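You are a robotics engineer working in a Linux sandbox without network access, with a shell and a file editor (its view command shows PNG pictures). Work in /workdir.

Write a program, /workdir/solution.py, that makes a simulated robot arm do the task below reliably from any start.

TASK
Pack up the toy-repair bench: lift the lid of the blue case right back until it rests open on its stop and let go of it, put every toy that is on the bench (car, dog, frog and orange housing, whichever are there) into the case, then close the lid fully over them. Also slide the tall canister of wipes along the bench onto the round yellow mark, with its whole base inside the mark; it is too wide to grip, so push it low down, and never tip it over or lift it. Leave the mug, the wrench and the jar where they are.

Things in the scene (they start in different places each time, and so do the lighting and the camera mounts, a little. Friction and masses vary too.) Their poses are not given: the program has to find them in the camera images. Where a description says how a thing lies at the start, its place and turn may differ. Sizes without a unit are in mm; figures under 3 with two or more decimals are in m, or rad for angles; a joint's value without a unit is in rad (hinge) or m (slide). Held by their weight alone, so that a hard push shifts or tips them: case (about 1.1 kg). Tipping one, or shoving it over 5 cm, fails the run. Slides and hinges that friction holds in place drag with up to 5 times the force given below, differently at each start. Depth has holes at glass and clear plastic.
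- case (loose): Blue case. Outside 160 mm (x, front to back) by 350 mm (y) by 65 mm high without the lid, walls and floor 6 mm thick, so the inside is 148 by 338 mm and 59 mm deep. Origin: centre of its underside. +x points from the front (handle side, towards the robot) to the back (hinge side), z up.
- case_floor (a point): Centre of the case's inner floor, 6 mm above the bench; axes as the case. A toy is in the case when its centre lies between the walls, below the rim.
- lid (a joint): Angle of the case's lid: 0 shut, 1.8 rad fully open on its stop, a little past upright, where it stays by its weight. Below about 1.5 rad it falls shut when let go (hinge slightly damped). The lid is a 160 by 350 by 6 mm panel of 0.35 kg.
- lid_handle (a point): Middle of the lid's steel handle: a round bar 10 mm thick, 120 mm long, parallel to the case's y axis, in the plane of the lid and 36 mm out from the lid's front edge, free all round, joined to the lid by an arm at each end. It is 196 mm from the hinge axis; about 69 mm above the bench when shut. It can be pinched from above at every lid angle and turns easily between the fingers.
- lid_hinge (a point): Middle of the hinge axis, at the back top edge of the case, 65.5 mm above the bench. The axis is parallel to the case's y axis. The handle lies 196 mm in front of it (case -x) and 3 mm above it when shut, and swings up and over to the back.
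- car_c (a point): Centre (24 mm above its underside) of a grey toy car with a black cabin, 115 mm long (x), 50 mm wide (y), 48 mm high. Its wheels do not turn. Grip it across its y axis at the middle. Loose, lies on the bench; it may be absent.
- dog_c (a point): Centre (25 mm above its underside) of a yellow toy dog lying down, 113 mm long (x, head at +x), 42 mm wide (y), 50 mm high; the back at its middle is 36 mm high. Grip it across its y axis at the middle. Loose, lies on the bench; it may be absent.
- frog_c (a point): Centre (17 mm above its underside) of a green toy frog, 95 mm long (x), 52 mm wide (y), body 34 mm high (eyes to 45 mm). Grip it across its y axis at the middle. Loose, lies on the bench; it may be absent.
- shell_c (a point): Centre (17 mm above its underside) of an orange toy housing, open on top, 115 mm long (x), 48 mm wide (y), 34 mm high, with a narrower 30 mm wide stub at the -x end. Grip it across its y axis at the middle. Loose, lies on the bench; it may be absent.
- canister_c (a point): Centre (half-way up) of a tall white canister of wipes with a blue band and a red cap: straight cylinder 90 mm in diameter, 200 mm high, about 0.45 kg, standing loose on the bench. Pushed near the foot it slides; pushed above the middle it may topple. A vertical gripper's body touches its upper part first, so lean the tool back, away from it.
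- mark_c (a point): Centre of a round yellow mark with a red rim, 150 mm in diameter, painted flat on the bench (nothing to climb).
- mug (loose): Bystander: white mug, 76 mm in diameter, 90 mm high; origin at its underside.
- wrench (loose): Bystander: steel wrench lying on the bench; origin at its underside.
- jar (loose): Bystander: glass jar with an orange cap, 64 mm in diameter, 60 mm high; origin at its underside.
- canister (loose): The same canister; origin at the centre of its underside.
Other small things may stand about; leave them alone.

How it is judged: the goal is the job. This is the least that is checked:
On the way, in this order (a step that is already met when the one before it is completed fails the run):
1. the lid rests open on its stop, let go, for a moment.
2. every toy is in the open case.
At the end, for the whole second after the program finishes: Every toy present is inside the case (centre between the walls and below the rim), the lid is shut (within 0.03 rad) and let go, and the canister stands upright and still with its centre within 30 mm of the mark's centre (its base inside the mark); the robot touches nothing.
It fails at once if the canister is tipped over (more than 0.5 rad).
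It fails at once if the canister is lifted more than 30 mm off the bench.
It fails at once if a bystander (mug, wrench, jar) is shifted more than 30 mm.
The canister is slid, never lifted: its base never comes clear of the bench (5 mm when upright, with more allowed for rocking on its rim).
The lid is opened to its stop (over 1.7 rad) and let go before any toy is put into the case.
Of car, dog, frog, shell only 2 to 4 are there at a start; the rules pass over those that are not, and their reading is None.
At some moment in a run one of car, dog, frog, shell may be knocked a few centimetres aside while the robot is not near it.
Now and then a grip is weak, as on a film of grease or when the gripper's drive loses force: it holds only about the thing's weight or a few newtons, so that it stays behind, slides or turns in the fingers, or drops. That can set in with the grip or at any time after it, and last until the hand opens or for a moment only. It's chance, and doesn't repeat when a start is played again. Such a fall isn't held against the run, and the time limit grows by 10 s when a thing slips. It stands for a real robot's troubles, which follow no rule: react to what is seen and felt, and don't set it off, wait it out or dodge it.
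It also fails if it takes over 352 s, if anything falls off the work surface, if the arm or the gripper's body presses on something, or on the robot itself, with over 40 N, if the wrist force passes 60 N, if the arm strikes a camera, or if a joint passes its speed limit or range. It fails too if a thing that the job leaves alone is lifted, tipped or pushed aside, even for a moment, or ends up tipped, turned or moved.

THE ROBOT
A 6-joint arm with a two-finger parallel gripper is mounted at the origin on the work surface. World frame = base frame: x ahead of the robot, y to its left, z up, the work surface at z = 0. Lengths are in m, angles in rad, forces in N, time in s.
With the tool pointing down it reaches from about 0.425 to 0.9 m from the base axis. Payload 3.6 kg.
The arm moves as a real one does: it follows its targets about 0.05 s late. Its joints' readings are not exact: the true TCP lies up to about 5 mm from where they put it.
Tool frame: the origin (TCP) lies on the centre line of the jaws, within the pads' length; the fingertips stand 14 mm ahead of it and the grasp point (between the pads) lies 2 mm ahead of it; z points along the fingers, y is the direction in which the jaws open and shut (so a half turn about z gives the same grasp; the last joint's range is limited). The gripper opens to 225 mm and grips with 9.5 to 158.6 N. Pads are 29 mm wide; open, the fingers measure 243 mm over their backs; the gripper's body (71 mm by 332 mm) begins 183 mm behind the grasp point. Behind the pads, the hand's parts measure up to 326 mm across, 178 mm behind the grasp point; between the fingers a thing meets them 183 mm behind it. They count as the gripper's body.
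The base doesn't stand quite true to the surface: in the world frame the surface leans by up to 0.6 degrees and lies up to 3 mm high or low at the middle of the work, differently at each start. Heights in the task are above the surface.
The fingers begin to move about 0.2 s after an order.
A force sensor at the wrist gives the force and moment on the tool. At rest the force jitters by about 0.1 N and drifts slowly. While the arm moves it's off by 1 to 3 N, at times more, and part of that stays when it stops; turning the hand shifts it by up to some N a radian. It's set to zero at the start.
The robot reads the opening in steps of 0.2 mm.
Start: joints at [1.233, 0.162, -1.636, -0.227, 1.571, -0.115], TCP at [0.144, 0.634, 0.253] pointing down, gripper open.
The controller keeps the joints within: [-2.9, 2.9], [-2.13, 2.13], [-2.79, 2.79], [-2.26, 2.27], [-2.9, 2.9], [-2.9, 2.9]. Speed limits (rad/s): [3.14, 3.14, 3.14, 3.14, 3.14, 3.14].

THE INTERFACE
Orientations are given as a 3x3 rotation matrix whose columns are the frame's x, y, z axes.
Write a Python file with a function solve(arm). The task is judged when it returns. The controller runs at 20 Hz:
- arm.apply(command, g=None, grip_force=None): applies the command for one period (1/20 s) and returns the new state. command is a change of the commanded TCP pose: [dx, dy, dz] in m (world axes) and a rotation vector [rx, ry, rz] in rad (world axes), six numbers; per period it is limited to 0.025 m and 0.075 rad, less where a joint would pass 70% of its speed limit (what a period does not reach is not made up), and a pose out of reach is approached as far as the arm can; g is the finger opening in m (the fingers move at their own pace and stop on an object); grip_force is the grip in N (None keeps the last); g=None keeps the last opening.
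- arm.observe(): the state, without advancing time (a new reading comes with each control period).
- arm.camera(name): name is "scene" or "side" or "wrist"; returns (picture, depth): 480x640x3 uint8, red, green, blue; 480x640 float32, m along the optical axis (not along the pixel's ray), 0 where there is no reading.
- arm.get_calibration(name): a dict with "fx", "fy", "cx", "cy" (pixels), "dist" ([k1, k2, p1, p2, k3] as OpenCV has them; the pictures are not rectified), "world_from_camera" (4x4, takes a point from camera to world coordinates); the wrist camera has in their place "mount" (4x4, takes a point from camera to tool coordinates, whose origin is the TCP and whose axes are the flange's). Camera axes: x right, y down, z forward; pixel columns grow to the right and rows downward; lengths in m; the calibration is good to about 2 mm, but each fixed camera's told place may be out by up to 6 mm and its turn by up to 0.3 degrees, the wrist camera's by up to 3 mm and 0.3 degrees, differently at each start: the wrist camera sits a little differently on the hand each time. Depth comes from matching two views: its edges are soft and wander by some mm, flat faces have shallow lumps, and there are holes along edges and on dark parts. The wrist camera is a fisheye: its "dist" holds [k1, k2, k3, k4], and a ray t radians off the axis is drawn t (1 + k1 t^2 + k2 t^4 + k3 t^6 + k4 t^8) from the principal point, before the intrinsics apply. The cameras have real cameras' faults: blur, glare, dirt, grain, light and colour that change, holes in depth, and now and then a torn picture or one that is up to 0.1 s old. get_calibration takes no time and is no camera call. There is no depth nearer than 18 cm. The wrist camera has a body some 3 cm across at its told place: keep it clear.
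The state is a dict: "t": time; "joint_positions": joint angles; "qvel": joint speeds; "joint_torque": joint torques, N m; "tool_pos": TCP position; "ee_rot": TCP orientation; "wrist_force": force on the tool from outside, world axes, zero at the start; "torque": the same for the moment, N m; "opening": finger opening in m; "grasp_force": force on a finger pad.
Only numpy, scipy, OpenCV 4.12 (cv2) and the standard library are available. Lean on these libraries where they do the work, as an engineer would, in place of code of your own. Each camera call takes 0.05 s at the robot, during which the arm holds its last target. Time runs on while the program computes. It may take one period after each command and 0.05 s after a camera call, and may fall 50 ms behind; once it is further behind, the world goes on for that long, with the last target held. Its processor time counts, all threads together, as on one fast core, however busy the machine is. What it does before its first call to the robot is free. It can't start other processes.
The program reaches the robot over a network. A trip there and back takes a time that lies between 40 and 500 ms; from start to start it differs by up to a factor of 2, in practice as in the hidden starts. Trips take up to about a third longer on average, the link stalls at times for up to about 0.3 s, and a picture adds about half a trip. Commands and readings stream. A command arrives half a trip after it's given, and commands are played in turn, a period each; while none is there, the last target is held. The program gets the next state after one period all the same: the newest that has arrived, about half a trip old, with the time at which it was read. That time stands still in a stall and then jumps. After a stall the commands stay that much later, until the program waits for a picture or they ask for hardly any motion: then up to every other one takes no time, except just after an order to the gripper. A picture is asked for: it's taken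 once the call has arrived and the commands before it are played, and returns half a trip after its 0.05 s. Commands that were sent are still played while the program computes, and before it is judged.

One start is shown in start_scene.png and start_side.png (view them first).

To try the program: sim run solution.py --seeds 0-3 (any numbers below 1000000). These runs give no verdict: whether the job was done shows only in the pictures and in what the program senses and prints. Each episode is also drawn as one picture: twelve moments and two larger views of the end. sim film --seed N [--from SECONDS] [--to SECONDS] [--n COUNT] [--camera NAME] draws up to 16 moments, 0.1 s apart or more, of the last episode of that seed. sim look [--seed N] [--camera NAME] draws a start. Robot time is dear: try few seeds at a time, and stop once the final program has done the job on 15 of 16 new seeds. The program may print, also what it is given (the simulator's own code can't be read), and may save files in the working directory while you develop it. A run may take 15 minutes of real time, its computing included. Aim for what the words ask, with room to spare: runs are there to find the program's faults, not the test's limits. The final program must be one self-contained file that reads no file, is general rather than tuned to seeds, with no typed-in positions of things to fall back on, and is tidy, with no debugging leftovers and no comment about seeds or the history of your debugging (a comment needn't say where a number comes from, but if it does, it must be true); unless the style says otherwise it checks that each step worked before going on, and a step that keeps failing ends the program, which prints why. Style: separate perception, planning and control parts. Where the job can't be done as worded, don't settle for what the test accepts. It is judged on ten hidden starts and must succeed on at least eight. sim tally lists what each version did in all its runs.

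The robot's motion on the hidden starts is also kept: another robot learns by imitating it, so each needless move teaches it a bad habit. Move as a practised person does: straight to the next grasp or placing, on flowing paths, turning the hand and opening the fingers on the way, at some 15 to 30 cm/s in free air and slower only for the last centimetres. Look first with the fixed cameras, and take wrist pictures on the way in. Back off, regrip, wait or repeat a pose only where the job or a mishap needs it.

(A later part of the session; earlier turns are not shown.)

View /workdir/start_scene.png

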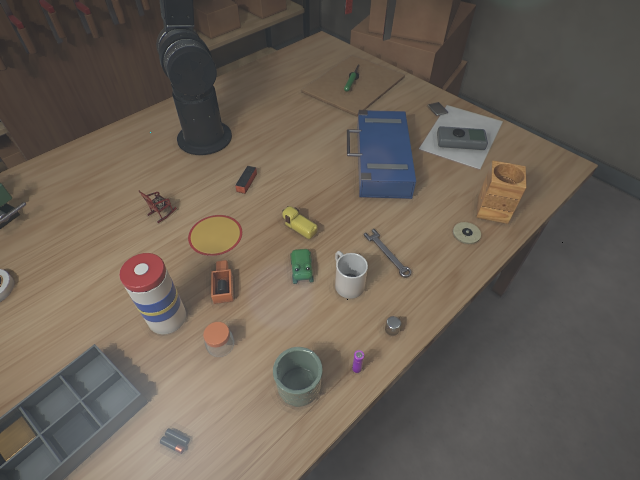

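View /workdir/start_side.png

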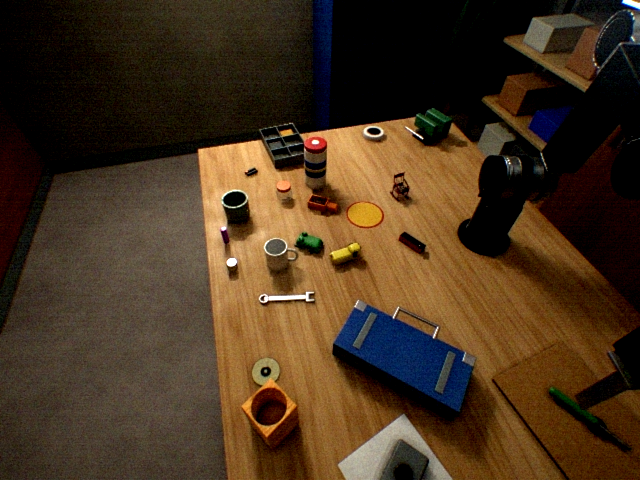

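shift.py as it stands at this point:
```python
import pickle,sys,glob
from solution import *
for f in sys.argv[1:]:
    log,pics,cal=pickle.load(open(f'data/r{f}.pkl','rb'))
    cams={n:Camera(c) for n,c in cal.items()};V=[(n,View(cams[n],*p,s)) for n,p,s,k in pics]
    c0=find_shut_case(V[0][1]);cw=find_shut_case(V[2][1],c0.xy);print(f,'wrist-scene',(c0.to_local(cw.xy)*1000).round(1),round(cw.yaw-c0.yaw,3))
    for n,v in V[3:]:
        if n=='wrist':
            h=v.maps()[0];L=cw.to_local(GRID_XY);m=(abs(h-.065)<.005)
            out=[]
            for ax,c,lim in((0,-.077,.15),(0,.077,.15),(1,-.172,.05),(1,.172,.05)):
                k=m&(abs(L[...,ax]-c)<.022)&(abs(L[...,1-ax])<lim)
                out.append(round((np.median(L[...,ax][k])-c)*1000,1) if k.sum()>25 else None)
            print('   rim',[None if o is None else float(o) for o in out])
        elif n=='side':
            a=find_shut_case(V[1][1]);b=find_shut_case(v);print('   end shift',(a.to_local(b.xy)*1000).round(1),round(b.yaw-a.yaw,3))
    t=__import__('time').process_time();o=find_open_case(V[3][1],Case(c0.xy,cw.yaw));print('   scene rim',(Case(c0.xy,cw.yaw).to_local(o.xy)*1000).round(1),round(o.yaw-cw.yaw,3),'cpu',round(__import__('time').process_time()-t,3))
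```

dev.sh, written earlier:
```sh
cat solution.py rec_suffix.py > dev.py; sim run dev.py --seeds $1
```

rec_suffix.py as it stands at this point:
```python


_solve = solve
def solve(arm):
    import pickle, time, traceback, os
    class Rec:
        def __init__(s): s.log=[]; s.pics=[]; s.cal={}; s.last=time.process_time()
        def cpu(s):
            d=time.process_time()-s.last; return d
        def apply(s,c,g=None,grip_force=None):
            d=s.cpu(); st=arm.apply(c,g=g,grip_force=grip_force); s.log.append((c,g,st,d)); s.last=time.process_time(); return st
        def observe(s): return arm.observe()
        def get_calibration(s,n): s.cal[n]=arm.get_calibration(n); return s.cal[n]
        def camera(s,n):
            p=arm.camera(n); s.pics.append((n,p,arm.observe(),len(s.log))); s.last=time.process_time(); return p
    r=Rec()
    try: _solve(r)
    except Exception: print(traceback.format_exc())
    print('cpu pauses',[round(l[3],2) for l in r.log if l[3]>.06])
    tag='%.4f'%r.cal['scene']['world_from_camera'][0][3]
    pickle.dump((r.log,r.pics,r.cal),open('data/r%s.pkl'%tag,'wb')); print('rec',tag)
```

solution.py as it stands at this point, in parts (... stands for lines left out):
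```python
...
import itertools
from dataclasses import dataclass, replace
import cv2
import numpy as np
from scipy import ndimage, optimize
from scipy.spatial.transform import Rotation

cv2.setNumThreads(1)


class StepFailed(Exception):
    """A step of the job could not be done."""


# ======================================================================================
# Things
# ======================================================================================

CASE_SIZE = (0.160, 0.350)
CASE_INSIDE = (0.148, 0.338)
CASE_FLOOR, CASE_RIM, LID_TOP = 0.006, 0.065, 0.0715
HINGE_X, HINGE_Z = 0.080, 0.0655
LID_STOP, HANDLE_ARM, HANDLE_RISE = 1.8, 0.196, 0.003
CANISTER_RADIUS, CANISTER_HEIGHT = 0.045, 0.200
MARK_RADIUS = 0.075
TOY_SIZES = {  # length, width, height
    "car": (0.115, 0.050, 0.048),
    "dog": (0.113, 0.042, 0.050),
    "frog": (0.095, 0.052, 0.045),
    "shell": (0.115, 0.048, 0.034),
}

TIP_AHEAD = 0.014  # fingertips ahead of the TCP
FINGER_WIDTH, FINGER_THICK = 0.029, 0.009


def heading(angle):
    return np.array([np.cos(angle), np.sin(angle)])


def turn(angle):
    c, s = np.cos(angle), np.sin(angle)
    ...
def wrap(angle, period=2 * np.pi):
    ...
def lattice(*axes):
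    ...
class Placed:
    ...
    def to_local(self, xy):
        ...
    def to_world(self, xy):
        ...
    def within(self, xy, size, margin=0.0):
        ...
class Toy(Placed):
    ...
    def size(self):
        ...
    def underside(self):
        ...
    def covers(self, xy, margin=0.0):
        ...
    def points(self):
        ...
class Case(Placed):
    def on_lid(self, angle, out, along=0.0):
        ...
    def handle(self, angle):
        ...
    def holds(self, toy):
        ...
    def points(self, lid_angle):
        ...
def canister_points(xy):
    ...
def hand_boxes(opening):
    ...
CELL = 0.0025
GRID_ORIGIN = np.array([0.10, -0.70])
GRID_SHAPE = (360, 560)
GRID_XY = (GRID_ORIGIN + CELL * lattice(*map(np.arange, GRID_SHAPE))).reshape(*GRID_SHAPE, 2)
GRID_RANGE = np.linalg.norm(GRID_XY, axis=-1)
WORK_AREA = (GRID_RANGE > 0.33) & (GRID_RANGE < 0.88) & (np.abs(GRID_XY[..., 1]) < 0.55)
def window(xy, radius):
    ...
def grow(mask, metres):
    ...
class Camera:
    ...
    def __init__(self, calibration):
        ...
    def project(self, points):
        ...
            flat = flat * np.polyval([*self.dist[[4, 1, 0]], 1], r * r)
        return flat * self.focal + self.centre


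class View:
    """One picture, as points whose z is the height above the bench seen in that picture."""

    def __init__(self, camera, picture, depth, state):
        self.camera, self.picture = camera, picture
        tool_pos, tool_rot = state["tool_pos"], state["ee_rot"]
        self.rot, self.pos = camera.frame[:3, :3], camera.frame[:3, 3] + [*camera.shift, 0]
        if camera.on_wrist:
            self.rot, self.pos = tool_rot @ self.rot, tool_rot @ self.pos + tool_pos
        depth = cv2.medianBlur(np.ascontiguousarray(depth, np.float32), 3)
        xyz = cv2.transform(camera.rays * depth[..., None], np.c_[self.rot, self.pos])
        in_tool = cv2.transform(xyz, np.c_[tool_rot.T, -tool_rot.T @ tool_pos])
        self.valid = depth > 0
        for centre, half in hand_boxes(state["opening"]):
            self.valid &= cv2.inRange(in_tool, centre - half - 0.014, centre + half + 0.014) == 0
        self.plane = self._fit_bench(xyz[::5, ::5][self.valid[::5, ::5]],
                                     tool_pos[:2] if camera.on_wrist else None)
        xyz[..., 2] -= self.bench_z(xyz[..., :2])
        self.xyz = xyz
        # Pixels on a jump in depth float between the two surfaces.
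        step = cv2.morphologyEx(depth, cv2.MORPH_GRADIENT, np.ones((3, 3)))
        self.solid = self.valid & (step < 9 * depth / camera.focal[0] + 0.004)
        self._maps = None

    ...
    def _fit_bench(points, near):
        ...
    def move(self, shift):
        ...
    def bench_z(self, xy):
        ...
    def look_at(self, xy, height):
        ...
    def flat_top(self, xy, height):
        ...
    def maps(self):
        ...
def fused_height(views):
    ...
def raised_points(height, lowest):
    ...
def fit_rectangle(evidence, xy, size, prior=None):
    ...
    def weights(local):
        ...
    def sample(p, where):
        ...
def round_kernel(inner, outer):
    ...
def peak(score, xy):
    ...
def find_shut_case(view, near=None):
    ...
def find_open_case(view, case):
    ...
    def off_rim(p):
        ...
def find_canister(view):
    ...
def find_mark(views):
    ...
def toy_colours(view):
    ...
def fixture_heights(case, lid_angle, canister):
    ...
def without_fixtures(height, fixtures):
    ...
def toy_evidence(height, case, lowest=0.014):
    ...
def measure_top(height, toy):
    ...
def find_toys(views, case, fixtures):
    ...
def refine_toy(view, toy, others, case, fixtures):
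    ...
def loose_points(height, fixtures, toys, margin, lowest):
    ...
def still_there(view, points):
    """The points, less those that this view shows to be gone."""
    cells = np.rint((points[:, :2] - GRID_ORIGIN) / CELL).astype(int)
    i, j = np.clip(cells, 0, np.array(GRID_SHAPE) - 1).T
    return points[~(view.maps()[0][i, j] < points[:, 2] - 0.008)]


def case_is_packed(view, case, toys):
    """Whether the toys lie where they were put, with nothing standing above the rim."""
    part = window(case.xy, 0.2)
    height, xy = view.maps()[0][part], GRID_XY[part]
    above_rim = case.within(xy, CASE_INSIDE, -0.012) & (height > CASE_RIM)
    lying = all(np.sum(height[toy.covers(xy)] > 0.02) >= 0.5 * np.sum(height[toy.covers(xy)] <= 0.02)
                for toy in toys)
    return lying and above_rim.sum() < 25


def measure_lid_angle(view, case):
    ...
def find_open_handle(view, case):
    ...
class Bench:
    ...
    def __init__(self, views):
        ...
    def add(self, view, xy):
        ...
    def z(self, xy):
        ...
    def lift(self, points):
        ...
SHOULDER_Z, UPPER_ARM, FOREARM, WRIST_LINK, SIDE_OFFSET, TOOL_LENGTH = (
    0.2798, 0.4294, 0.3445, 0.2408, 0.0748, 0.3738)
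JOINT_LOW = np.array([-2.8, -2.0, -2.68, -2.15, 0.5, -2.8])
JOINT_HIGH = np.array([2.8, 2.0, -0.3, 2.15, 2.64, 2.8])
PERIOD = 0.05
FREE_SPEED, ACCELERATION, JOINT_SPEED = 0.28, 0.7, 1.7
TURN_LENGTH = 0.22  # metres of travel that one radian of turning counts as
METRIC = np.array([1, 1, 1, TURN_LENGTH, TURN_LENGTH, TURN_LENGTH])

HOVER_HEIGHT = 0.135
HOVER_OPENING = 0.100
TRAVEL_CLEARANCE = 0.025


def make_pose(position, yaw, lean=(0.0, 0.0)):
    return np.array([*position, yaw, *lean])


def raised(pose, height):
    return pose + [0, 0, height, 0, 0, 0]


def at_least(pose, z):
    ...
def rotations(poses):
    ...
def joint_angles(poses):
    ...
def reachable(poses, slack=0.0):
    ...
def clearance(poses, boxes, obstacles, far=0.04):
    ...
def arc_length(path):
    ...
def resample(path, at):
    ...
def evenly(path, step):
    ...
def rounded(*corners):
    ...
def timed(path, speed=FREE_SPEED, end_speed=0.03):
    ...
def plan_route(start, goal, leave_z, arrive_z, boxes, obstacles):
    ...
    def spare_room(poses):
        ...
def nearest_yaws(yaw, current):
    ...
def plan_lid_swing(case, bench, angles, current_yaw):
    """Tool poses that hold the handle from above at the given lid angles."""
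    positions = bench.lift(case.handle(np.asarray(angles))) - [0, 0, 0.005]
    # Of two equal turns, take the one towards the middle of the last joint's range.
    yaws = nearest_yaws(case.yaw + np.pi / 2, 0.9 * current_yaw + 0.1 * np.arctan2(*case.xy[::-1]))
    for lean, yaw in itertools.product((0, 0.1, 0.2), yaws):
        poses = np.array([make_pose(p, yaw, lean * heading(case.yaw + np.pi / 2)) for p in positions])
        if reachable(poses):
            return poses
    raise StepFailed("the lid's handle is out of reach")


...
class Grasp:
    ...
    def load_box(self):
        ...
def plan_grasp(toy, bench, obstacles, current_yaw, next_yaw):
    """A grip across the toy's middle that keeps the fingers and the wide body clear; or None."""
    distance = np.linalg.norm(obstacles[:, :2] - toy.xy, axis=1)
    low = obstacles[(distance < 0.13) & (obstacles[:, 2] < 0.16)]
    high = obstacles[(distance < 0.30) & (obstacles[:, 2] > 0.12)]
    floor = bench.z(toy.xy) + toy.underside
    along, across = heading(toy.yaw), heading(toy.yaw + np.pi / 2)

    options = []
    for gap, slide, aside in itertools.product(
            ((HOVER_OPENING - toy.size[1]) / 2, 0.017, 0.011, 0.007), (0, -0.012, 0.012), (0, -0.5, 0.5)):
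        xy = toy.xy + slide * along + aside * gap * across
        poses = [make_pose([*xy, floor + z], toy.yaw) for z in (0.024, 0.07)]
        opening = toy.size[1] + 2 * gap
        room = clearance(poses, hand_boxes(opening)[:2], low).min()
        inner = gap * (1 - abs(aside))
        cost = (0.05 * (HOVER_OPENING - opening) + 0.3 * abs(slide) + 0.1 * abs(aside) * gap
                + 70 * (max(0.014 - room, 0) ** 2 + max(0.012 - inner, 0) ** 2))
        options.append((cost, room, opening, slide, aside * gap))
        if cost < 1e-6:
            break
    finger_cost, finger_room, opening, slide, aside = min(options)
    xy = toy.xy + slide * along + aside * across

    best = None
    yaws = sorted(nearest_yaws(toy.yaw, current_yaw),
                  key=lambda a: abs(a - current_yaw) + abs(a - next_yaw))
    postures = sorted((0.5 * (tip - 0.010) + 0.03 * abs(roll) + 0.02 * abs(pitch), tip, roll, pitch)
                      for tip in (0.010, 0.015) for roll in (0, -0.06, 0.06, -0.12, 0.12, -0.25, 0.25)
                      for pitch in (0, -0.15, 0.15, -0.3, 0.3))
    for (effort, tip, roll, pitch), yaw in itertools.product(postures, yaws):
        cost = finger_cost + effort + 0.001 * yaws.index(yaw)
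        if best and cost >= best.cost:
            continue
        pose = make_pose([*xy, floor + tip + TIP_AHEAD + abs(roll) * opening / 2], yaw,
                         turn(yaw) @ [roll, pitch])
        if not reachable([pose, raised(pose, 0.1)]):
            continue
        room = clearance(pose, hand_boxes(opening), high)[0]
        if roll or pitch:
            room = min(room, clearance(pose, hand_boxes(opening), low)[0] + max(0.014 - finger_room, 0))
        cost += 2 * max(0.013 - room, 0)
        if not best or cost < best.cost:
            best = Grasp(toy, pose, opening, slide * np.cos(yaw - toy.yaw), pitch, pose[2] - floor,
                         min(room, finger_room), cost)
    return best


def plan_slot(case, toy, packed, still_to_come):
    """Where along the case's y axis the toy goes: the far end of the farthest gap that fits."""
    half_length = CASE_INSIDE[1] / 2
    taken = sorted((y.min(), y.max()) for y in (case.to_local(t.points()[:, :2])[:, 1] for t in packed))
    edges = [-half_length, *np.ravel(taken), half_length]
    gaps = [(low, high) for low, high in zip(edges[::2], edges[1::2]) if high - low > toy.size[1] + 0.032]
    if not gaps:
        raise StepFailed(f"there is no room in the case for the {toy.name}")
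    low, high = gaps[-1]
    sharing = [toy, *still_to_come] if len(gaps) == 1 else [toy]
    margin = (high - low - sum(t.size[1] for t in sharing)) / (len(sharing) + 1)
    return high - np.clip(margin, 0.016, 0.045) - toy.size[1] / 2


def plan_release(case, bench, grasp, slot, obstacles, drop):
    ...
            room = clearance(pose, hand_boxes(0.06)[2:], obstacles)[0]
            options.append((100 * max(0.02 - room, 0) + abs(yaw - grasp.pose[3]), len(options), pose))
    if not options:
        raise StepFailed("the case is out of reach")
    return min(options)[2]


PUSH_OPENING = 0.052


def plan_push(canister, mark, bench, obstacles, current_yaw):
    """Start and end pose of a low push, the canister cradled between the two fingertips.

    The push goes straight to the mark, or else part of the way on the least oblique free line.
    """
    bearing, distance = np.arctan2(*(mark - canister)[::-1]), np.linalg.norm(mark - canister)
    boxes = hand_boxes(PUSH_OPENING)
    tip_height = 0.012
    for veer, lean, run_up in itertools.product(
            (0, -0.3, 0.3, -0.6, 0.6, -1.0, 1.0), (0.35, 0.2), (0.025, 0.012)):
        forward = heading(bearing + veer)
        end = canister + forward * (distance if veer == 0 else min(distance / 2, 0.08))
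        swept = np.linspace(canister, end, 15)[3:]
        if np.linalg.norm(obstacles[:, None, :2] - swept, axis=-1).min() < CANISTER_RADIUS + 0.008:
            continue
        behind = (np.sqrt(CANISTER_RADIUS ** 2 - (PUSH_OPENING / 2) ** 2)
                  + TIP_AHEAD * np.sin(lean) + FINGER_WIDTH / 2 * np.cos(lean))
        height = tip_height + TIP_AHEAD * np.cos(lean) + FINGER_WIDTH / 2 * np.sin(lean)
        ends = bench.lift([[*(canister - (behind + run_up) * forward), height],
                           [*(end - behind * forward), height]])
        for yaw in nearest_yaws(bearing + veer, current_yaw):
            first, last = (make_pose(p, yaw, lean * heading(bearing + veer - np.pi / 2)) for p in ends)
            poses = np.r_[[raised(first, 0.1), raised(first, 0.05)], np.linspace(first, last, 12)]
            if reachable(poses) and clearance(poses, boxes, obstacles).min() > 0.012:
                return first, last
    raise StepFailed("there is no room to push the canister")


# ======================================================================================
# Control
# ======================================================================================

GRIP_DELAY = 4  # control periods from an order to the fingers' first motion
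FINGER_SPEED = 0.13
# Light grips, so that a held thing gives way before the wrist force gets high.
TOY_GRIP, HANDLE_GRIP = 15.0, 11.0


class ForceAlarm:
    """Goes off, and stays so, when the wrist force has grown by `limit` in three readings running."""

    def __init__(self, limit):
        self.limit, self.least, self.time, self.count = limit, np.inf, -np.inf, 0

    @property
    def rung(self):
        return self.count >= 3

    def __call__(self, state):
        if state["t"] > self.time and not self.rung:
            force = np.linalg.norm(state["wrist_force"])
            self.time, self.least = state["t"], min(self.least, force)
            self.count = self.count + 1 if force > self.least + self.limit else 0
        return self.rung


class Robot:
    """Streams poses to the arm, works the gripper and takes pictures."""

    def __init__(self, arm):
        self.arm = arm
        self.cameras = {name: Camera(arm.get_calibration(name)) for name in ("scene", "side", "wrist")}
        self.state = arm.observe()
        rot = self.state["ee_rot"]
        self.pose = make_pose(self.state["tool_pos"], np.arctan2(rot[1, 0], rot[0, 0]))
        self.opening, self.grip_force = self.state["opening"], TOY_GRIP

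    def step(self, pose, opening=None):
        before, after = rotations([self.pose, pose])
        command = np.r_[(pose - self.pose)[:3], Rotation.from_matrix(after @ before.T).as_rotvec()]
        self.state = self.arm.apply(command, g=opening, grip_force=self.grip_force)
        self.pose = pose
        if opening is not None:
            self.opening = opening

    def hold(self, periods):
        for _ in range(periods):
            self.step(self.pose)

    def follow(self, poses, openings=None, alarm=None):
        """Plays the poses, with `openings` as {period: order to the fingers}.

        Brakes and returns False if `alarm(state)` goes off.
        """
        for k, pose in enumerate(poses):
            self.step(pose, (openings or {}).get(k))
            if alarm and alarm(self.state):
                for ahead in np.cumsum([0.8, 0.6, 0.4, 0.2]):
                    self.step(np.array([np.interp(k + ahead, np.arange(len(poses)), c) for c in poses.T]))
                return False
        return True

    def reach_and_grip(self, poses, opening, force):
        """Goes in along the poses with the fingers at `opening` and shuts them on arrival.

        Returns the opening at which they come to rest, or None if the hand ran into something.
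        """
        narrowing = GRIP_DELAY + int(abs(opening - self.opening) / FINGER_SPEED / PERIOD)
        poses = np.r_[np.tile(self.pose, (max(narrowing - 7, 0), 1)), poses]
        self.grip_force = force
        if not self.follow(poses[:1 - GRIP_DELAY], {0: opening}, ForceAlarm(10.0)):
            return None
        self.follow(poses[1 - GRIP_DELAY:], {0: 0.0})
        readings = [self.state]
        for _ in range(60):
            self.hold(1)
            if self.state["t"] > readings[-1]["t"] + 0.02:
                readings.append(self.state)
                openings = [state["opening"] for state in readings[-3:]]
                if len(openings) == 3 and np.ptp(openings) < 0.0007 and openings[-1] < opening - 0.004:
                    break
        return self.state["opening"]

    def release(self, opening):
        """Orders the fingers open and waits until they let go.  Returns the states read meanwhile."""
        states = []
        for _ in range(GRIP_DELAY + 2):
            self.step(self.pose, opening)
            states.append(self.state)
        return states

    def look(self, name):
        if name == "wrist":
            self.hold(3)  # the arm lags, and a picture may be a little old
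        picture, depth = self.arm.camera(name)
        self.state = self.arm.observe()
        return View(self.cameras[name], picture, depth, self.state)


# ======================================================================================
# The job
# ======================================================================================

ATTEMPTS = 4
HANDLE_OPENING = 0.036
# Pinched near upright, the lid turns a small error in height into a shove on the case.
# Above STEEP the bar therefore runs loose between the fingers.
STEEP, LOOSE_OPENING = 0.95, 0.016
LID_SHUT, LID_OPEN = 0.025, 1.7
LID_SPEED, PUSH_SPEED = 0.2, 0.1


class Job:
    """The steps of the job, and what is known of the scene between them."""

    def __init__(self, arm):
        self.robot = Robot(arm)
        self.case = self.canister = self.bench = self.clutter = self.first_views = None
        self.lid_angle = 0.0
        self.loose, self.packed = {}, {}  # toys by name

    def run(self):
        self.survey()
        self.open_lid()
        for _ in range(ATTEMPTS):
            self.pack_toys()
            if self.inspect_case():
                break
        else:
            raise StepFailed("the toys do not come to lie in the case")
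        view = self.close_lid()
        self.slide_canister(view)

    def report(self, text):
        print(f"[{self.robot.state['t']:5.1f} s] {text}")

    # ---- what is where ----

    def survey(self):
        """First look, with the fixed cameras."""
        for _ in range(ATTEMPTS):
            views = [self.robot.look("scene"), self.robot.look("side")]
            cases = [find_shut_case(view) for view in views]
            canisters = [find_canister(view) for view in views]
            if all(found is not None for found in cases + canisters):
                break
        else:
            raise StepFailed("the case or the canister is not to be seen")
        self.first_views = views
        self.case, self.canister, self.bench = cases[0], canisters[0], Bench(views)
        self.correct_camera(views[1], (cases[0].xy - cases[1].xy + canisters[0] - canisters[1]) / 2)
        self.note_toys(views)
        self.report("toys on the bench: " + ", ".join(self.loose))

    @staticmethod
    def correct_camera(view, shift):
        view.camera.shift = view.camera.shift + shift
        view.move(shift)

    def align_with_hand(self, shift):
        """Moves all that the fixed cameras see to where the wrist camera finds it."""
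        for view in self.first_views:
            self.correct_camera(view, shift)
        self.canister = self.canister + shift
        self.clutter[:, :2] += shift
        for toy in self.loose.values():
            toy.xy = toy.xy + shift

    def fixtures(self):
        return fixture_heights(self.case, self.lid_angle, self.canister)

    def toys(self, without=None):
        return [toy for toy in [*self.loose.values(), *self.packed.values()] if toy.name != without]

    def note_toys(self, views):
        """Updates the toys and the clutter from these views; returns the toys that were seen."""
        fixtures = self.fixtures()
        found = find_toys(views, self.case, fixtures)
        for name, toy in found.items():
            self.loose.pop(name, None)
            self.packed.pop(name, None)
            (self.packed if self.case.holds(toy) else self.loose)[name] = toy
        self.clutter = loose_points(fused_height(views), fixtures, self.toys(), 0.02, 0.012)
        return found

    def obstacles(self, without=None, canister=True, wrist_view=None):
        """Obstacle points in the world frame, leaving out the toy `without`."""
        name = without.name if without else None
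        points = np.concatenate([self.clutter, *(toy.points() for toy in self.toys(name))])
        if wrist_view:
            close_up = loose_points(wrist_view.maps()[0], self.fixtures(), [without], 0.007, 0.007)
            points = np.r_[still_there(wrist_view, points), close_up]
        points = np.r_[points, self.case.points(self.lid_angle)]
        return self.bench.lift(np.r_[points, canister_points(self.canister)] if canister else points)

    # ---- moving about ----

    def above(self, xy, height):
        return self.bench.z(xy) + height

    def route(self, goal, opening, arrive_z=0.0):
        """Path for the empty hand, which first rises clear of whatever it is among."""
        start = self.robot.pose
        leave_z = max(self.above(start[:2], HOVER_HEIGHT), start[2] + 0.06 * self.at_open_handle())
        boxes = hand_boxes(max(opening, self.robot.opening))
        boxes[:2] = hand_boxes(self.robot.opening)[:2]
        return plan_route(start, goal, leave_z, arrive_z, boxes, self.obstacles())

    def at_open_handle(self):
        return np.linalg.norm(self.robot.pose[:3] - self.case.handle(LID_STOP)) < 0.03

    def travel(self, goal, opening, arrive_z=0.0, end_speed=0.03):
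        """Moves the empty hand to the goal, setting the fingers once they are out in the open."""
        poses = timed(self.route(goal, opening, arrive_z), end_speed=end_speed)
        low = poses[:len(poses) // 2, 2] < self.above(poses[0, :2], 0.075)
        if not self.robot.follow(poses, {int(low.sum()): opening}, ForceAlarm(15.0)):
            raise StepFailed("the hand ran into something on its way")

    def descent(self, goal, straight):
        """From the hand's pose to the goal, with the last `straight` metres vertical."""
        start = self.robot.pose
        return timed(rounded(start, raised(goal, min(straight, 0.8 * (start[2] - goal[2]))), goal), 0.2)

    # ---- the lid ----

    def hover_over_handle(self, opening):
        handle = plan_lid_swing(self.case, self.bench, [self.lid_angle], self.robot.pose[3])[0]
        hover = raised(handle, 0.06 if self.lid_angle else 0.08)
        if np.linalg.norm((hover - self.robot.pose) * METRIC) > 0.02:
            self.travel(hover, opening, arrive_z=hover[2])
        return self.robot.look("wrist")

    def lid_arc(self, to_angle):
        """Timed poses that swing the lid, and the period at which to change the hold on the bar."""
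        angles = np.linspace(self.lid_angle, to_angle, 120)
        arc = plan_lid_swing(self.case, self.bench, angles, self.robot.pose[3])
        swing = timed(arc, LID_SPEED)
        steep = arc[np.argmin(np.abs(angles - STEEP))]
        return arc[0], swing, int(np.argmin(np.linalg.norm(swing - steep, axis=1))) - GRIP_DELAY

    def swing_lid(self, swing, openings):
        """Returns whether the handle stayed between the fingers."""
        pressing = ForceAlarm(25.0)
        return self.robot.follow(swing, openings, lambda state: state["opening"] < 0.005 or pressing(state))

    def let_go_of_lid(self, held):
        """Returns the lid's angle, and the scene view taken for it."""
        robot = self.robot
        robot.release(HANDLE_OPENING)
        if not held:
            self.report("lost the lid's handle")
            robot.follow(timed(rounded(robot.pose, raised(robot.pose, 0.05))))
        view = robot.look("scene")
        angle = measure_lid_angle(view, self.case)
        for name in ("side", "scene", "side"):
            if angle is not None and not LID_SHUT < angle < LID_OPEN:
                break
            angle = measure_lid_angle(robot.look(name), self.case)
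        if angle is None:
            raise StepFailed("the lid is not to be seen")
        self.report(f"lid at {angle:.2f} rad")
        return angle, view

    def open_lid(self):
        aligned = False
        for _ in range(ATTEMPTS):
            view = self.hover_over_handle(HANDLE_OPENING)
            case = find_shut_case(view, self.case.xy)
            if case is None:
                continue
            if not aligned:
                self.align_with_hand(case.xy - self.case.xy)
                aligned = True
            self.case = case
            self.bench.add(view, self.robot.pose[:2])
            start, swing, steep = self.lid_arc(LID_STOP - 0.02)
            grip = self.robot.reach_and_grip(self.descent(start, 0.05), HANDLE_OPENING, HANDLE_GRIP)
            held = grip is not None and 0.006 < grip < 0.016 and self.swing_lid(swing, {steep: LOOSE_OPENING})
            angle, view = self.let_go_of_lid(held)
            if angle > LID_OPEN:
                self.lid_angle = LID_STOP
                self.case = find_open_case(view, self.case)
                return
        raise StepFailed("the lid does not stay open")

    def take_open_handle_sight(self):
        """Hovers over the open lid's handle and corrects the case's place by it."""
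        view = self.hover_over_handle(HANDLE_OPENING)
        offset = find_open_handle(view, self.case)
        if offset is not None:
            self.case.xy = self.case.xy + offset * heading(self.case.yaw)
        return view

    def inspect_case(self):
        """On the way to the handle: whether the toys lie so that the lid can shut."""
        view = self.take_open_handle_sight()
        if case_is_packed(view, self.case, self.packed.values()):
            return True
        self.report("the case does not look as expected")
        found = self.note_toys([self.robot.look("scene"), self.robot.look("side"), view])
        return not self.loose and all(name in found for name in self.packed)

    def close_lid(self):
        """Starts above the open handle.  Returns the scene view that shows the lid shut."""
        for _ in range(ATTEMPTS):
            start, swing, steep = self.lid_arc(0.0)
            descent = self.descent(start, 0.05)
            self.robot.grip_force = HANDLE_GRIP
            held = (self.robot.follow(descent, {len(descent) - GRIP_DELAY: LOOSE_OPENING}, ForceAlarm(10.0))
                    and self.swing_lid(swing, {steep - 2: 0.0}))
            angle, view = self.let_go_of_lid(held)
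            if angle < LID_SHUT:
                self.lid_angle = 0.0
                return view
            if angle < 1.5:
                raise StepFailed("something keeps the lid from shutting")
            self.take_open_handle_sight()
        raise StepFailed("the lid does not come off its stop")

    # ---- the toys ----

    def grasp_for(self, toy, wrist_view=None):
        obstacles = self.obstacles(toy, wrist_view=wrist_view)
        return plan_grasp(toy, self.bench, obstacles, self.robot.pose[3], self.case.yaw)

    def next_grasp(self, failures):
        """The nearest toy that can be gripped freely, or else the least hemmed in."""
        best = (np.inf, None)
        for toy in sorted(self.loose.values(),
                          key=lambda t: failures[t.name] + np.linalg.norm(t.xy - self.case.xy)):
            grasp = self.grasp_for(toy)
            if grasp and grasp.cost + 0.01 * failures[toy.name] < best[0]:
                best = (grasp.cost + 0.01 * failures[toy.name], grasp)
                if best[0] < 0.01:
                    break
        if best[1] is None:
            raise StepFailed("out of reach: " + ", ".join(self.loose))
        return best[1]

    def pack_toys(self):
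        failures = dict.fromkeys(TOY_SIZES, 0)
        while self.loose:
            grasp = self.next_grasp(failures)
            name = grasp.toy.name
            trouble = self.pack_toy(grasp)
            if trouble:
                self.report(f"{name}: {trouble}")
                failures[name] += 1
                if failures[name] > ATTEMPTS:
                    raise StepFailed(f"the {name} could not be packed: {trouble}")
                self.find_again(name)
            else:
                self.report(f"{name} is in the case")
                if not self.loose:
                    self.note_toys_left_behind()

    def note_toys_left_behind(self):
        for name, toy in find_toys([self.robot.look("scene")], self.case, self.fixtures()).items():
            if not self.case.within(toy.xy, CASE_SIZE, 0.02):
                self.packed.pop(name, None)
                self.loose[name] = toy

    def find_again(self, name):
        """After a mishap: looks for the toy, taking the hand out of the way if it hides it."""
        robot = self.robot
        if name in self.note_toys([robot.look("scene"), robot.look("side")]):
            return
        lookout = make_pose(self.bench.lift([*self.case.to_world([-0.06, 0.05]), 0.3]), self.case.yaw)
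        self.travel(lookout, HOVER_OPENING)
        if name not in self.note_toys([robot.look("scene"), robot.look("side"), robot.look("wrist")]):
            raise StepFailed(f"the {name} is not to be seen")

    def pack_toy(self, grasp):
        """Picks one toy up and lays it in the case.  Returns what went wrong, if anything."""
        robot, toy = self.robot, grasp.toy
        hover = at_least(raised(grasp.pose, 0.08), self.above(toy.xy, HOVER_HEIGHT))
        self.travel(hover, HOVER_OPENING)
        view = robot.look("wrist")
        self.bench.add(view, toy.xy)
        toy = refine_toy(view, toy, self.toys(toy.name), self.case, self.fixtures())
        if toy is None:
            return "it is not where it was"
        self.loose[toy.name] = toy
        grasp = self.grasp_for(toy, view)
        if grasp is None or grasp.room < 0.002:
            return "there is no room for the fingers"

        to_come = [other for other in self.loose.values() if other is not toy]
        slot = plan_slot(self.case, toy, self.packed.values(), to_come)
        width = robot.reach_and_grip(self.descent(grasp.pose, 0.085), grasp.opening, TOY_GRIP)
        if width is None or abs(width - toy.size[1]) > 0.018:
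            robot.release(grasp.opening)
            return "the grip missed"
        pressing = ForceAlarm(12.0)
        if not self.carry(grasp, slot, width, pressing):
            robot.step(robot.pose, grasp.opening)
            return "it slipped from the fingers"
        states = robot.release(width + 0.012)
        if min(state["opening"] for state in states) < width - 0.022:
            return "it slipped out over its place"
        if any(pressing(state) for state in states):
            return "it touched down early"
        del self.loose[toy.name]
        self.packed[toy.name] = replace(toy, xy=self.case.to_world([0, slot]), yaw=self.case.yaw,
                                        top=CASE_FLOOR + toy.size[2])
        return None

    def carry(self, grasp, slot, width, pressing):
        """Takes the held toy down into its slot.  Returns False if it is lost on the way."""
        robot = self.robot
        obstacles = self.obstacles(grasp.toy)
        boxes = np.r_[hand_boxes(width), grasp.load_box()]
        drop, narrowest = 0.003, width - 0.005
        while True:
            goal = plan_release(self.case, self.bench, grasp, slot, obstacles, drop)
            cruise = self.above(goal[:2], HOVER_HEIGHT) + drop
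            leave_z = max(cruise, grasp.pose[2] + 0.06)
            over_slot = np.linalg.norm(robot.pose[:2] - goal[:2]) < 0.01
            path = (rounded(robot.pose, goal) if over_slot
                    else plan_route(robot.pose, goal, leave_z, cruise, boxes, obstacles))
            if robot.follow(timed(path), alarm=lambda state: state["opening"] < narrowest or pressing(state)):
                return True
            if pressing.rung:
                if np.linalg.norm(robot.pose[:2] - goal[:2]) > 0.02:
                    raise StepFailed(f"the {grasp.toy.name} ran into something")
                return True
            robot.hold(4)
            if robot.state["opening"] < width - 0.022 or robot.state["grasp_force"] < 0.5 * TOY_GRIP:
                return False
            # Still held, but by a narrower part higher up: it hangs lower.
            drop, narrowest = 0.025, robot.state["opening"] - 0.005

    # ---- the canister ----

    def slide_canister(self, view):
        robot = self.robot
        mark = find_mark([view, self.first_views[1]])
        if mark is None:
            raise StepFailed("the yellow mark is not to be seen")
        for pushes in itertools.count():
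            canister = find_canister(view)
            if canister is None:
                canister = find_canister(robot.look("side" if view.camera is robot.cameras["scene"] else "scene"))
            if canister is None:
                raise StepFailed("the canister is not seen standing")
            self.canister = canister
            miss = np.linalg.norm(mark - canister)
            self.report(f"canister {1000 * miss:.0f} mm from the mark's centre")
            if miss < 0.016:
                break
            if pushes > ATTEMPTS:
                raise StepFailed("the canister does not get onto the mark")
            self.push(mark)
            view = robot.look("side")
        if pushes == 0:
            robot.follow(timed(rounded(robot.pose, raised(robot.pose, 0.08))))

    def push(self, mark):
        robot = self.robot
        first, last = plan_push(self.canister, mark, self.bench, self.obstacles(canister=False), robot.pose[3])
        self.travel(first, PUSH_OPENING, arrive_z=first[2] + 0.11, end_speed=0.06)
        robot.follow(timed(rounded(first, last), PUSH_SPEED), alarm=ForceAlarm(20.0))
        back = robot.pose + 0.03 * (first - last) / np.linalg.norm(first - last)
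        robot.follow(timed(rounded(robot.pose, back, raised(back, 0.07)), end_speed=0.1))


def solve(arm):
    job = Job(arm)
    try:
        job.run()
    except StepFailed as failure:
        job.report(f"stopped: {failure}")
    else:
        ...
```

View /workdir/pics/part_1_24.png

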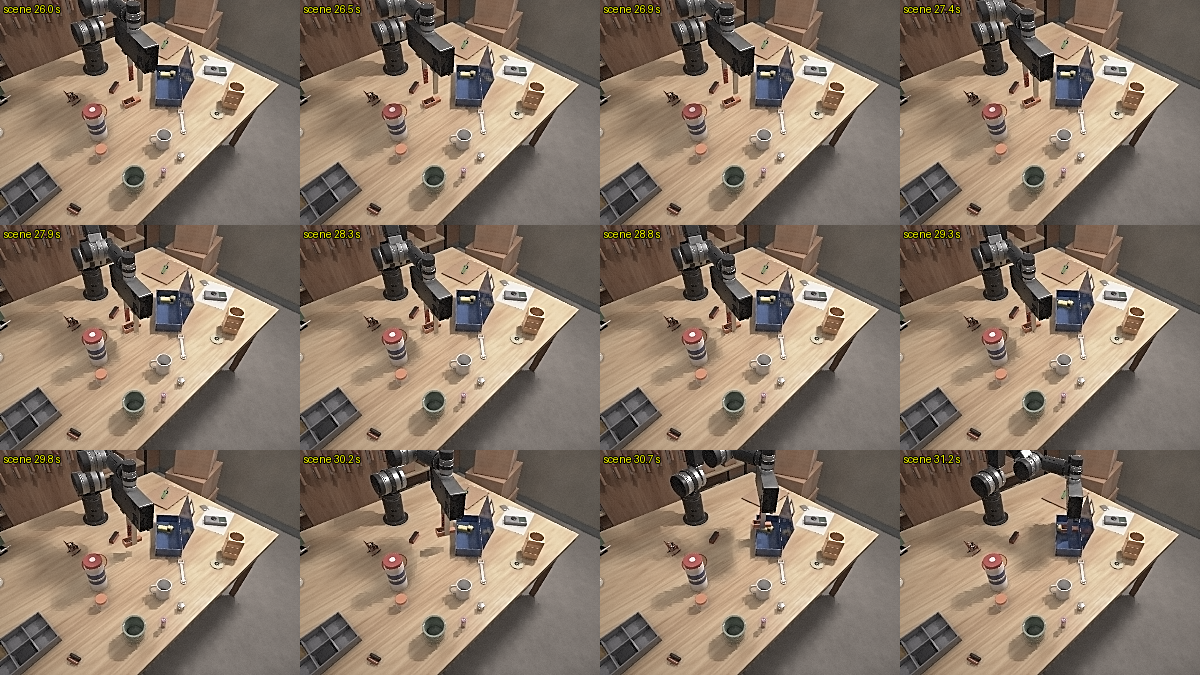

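```bash
cd /workdir; cat > ed.py <<'E'
s=open('solution.py').read()
def rep(a,b):
    global s
    assert s.count(a)==1,(s.count(a),a)
    s=s.replace(a,b)
def between(a,b,new):
    global s
    i=s.index(a);j=s.index(b,i);s=s[:i]+new+s[j:]
def save(): open('solution.py','w').write(s)
E
cat > edit4.py <<'E'
from ed import *
rep('''    positions = bench.lift(case.handle(np.asarray(angles))) - [0, 0, 0.005]
''','''    angles = np.asarray(angles)
    positions = bench.lift(case.handle(angles))
    positions[:, 2] += BAR_ROLL * angles - BAR_DEPTH
''')
rep('''TRAVEL_CLEARANCE = 0.025
''','''TRAVEL_CLEARANCE = 0.025
BAR_DEPTH = 0.010  # of the shut lid's handle behind the TCP
BAR_ROLL = 0.006  # the bar rolls towards the fingertips as the lid turns, in m/rad
SLOT_MARGIN, LEAST_SLOT_MARGIN = 0.023, 0.016  # beside a toy in the case, for a finger
''')
rep('LID_SPEED, PUSH_SPEED = 0.2,','LID_SPEED, PUSH_SPEED = 0.18,')
rep('def __init__(self, camera, picture, depth, state):','def __init__(self, camera, picture, depth, state, loaded=False):')
rep('''        for centre, half in hand_boxes(state["opening"]):''','''        for centre, half in [*hand_boxes(state["opening"]), *([HELD_TOY_SPACE] if loaded else [])]:''')
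rep('''FINGER_WIDTH, FINGER_THICK = 0.029, 0.009
''','''FINGER_WIDTH, FINGER_THICK = 0.029, 0.009
HELD_TOY_SPACE = np.array([[0, 0, -0.005], [0.065, 0.025, 0.05]])  # centre, half size
''')
rep('def look(self, name):','def look(self, name, loaded=False):')
rep('depth, self.state)','depth, self.state, loaded)')
rep('(0, -0.06, 0.06, -0.12, 0.12, -0.25, 0.25)','(0, -0.06, 0.06, -0.12, 0.12, -0.25, 0.25, -0.4, 0.4)')
between('def plan_slot(','PUSH_OPENING =','''def span(case, toy):
    """The stretch of the case's y axis that a toy takes."""
    y = case.to_local(toy.points()[:, :2])[:, 1]
    return y.min(), y.max()


def plan_slot(case, toy, packed, seen=None):
    """Where along the case's y axis the toy goes: the far end of the farthest gap that fits.

    `seen` holds further points that are known to be occupied.  None if no gap fits.
    """
    y = np.linspace(-0.5, 0.5, 339) * CASE_INSIDE[1]
    free = np.ones(len(y), bool)
    for low, high in (span(case, other) for other in packed):
        free &= (y < low) | (y > high)
    if seen is not None and len(seen):
        free &= np.sum(np.abs(y[:, None] - case.to_local(seen)[:, 1]) < 0.002, axis=1) < 4
    for (gap,) in reversed(ndimage.find_objects(ndimage.label(free)[0])):
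        margin = (np.ptp(y[gap]) - toy.size[1]) / 2
        if margin >= LEAST_SLOT_MARGIN:
            return y[gap][-1] - min(margin, SLOT_MARGIN) - toy.size[1] / 2
    return None


def most_wasteful(case, packed):
    """The packed toy that wastes most room by lying askew or short of the far end."""
    edge, waste = CASE_INSIDE[1] / 2, []
    for toy in sorted(packed, key=lambda t: -case.to_local(t.xy)[1]):
        low, _ = span(case, toy)
        waste.append((edge - low - toy.size[1], toy.name))
        edge = low
    return max(waste)[1]


def plan_release(case, bench, grasp, slot, drop):
    """Tool pose that holds the toy crosswise in its slot, `drop` above the case's floor.

    The long hand then lies alongside the open lid, with its camera towards the lid.
    """
    xy = case.to_world([grasp.offset, slot])
    pose = make_pose([*xy, bench.z(xy) + CASE_FLOOR + grasp.above_underside + drop], case.yaw,
                     turn(case.yaw) @ [0, grasp.pitch])
    if not reachable([pose, raised(pose, 0.1)]):
        raise StepFailed("the case is out of reach")
    return pose


''')
rep('''def case_is_packed(view''','''def occupied_in_case(view, case):
    """Places inside the case's walls where this view shows something."""
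    part = window(case.xy, 0.2)
    xy = GRID_XY[part]
    return xy[case.within(xy, CASE_INSIDE, -0.008) & (view.maps()[0][part] > 0.018)]


def case_is_packed(view''')
between('    def pack_toys(self):','    def note_toys_left_behind','''    def pack_toys(self):
        failures = dict.fromkeys(TOY_SIZES, 0)
        while self.loose:
            grasp = self.next_grasp(failures)
            name = grasp.toy.name
            try:
                self.pack_toy(grasp)
            except (Mishap, NoRoom) as trouble:
                self.report(f"{name}: {trouble}")
                failures[name] += 1
                if failures[name] > ATTEMPTS:
                    raise StepFailed(f"the {name} could not be packed: {trouble}")
                if isinstance(trouble, NoRoom) and self.packed:
                    in_the_way = most_wasteful(self.case, self.packed.values())
                    self.loose[in_the_way] = self.packed.pop(in_the_way)
                else:
                    self.find_again(name)
            else:
                self.report(f"{name} is in the case")
                if not self.loose:
                    self.note_toys_left_behind()

''')
between('    def pack_toy(self, grasp):','    # ---- the canister','''    def pack_toy(self, grasp):
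        """Picks one toy up and lays it in the case."""
        robot = self.robot
        slot = plan_slot(self.case, grasp.toy, self.packed.values())
        if slot is None:
            raise NoRoom("there is no room in the case")
        grasp, width = self.pick(grasp)
        toy, hold = grasp.toy, Hold(grasp, width)

        # Toys may have moved in the case: look in from over its front wall.
        def lookout():
            pose = plan_release(self.case, self.bench, grasp, slot, hold.drop)
            pose[:2] -= 0.075 * heading(self.case.yaw)
            return at_least(pose, self.carrying_z(hold))

        self.carry(hold, lookout)
        slot = self.choose_slot(robot.look("wrist", loaded=True), toy)
        if slot is None:
            self.set_down(hold, lambda: raised(grasp.pose, hold.drop))
            raise NoRoom("there is no room in the case")
        self.set_down(hold, lambda: plan_release(self.case, self.bench, grasp, slot, hold.drop))
        del self.loose[toy.name]
        self.packed[toy.name] = replace(toy, xy=self.case.to_world([0, slot]), yaw=self.case.yaw,
                                        top=CASE_FLOOR + toy.size[2])

    def pick(self, grasp):
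        """Grips the toy, corrected by a wrist picture.  Returns the grasp and the fingers' opening."""
        robot, toy = self.robot, grasp.toy
        hover = at_least(raised(grasp.pose, 0.08), self.above(toy.xy, HOVER_HEIGHT))
        self.travel(hover, HOVER_OPENING)
        view = robot.look("wrist")
        self.bench.add(view, toy.xy)
        toy = refine_toy(view, toy, self.toys(toy.name), self.case, self.fixtures())
        if toy is None:
            raise Mishap("it is not where it was")
        self.loose[toy.name] = toy
        grasp = self.grasp_for(toy, view)
        if grasp is None or grasp.room < 0.002:
            raise Mishap("there is no room for the fingers")
        width = robot.reach_and_grip(self.descent(grasp.pose, 0.085), grasp.opening, TOY_GRIP)
        if width is None or abs(width - toy.size[1]) > 0.018:
            robot.release(grasp.opening)
            raise Mishap("the grip missed")
        return grasp, width

    def choose_slot(self, view, toy):
        """Updates the case and its contents from a wrist view into it, and finds the toy a slot."""
        self.case = find_open_case(view, self.case)
        self.bench.add(view, self.robot.pose[:2])
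        self.update_packed(view)
        return plan_slot(self.case, toy, self.packed.values(), occupied_in_case(view, self.case))

    def update_packed(self, view):
        fixtures = self.fixtures()
        for name, toy in self.packed.items():
            others = [other for other in self.packed.values() if other is not toy]
            found = refine_toy(view, toy, others, self.case, fixtures)
            if found and self.case.within(found.xy, CASE_INSIDE):
                self.packed[name] = found

    def carrying_z(self, hold):
        return self.above(self.case.xy, HOVER_HEIGHT) + hold.drop

    def carry(self, hold, plan_goal):
        """Takes the held toy to the pose that `plan_goal` gives, watching the grip."""
        robot = self.robot
        obstacles = self.obstacles(hold.grasp.toy)
        boxes = np.r_[hand_boxes(hold.width), hold.grasp.load_box()]
        while True:
            start, goal, cruise = robot.pose, plan_goal(), self.carrying_z(hold)
            if np.linalg.norm((start - goal)[:2]) < 0.01 and start[2] > goal[2]:
                path = rounded(start, goal)
            else:
                leave_z = max(cruise, hold.grasp.pose[2] + 0.06)
                path = plan_route(start, goal, leave_z, cruise, boxes, obstacles)
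            if robot.follow(timed(path), alarm=hold.disturbed):
                return
            if hold.pressing.rung:
                if np.linalg.norm((robot.pose - goal)[:2]) > 0.02 or goal[2] > cruise - 0.01:
                    raise StepFailed(f"the {hold.grasp.toy.name} ran into something")
                return
            robot.hold(4)
            if hold.lost(robot.state) or robot.state["grasp_force"] < 0.5 * TOY_GRIP:
                robot.step(robot.pose, hold.grasp.opening)
                raise Mishap("it slipped from the fingers")
            hold.hangs_lower(robot.state)

    def set_down(self, hold, plan_goal):
        self.carry(hold, plan_goal)
        states = self.robot.release(hold.width + 0.009)
        if any(hold.lost(state) for state in states):
            raise Mishap("it slipped out over its place")
        if any(hold.pressing(state) for state in states):
            raise Mishap("it touched down early")

''')
rep('''    """A step of the job could not be done."""
''','''    """A step of the job could not be done."""


class Mishap(Exception):
    """A try went wrong; look again and retry."""


class NoRoom(Exception):
    """The toys in the case must lie closer before another one fits."""
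''')
rep('''class Robot:
''','''class Hold:
    """Keeps watch on a gripped toy."""

    def __init__(self, grasp, width):
        self.grasp, self.width = grasp, width
        self.narrowest = width - 0.005
        self.drop = 0.003  # how far above the floor to let go
        self.pressing = ForceAlarm(12.0)

    def disturbed(self, state):
        return self.pressing(state) or state["opening"] < self.narrowest

    def lost(self, state):
        return state["opening"] < self.width - 0.022

    def hangs_lower(self, state):
        """The toy has slid down until the fingers caught a narrower part of it."""
        self.narrowest, self.drop = state["opening"] - 0.005, 0.025


class Robot:
''')
rep('''        view = self.take_open_handle_sight()
        if case''','''        view = self.take_open_handle_sight()
        self.update_packed(view)
        if case''')
save()
E
python3 edit4.py
python3 - <<'E'
s=open('/workdir/rec_suffix.py').read()
s=s.replace("""    except Exception: print(traceback.format_exc())
""","""    except Exception: print(traceback.format_exc())
    finally: dump(r)
def dump(r):
    import pickle
""")
open('/workdir/rec_suffix.py','w').write(s)
E
bash dev.sh 23-26; python3 shift.py 1.1616 1.1667 1.1728 1.1705
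```

```text
seed 23: ran (49.98 s, 1.17 s of it while the program computed)
  peaks (forces smoothed over 0.04 s; joint_speed as a share of its limit): {'wrist_N': 22.48, 'joint_speed': 0.45}
  printed:
    [  0.7 s] toys on the bench: car, shell
    [  9.1 s] lid at 1.75 rad
    [ 18.8 s] shell is in the case
    [ 24.7 s] car: it slipped from the fingers
    [ 33.0 s] car is in the case
    [ 41.0 s] lid at 0.00 rad
    [ 41.0 s] canister 147 mm from the mark's centre
    [ 48.5 s] canister 6 mm from the mark's centre
    [ 48.5 s] the job is done
    cpu pauses [0.29, 0.07, 0.09, 0.06, 0.13, 0.06, 0.16, 0.07, 0.38]
    rec 1.1616
seed 24: ran (46.78 s, 1.1 s of it while the program computed)
  peaks (forces smoothed over 0.04 s; joint_speed as a share of its limit): {'wrist_N': 25.59, 'joint_speed': 0.37}
  printed:
    [  0.8 s] toys on the bench: dog, shell
    [  9.3 s] lid at 1.74 rad
    [ 18.9 s] shell is in the case
    [ 28.7 s] dog is in the case
    [ 32.6 s] the case does not look as expected
    [ 37.7 s] lid at 0.00 rad
    [ 37.7 s] canister 169 mm from the mark's centre
    [ 45.3 s] stopped: the canister is not seen standing
    cpu pauses [0.41, 0.07, 0.07, 0.17, 0.13, 0.24]
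    rec 1.1667
seed 25: ran (66.93 s, 1.74 s of it while the program computed)
  peaks (forces smoothed over 0.04 s; joint_speed as a share of its limit): {'wrist_N': 10.57, 'joint_speed': 0.47}
  printed:
    [  0.7 s] toys on the bench: car, dog, frog, shell
    [  9.5 s] lid at 1.74 rad
    [ 19.5 s] car is in the case
    [ 29.1 s] shell is in the case
    [ 39.2 s] dog is in the case
    [ 49.4 s] frog is in the case
    [ 57.4 s] lid at 0.00 rad
    [ 57.4 s] canister 218 mm from the mark's centre
    [ 65.5 s] canister 6 mm from the mark's centre
    [ 65.5 s] the job is done
    cpu pauses [0.36, 0.09, 0.06, 0.1, 0.07, 0.07, 0.06, 0.1, 0.07, 0.12, 0.25, 0.12, 0.25]
    rec 1.1728
seed 26: ran (66.25 s, 1.79 s of it while the program computed)
  peaks (forces smoothed over 0.04 s; joint_speed as a share of its limit): {'wrist_N': 9.98, 'joint_speed': 0.52}
  printed:
    [  0.6 s] toys on the bench: car, dog, frog, shell
    [  8.7 s] lid at 1.74 rad
    [ 18.4 s] shell is in the case
    [ 26.4 s] frog is in the case
    [ 36.0 s] dog is in the case
    [ 45.1 s] car is in the case
    [ 53.0 s] lid at 0.01 rad
    [ 53.0 s] canister 223 mm from the mark's centre
    [ 59.9 s] canister 147 mm from the mark's centre
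    [ 64.8 s] canister 5 mm from the mark's centre
    [ 64.8 s] the job is done
    cpu pauses [0.37, 0.07, 0.07, 0.07, 0.07, 0.1, 0.06, 0.11, 0.21, 0.19, 0.28, 0.06]
    rec 1.1705
seed 23 drawn, picture: /workdir/pics/film_30_23.png
seed 24 drawn, picture: /workdir/pics/film_30_24.png
seed 25 drawn, picture: /workdir/pics/film_30_25.png
seed 26 drawn, picture: /workdir/pics/film_30_26.png
4 run
1.1616 wrist-scene [5.7 1.7] 0.01
   rim [-2.1, -0.6, None, 0.2]
   rim [-6.7, -4.0, None, 0.3]
   rim [-5.3, -5.0, -2.3, -4.7]
Traceback (most recent call last):
  File "/workdir/shift.py", line 16, in <module>
    a=find_shut_case(V[1][1]);b=find_shut_case(v);print('   end shift',(a.to_local(b.xy)*1000).round(1),round(b.yaw-a.yaw,3))
                                                                                   ^^^^
AttributeError: 'NoneType' object has no attribute 'xy'
```

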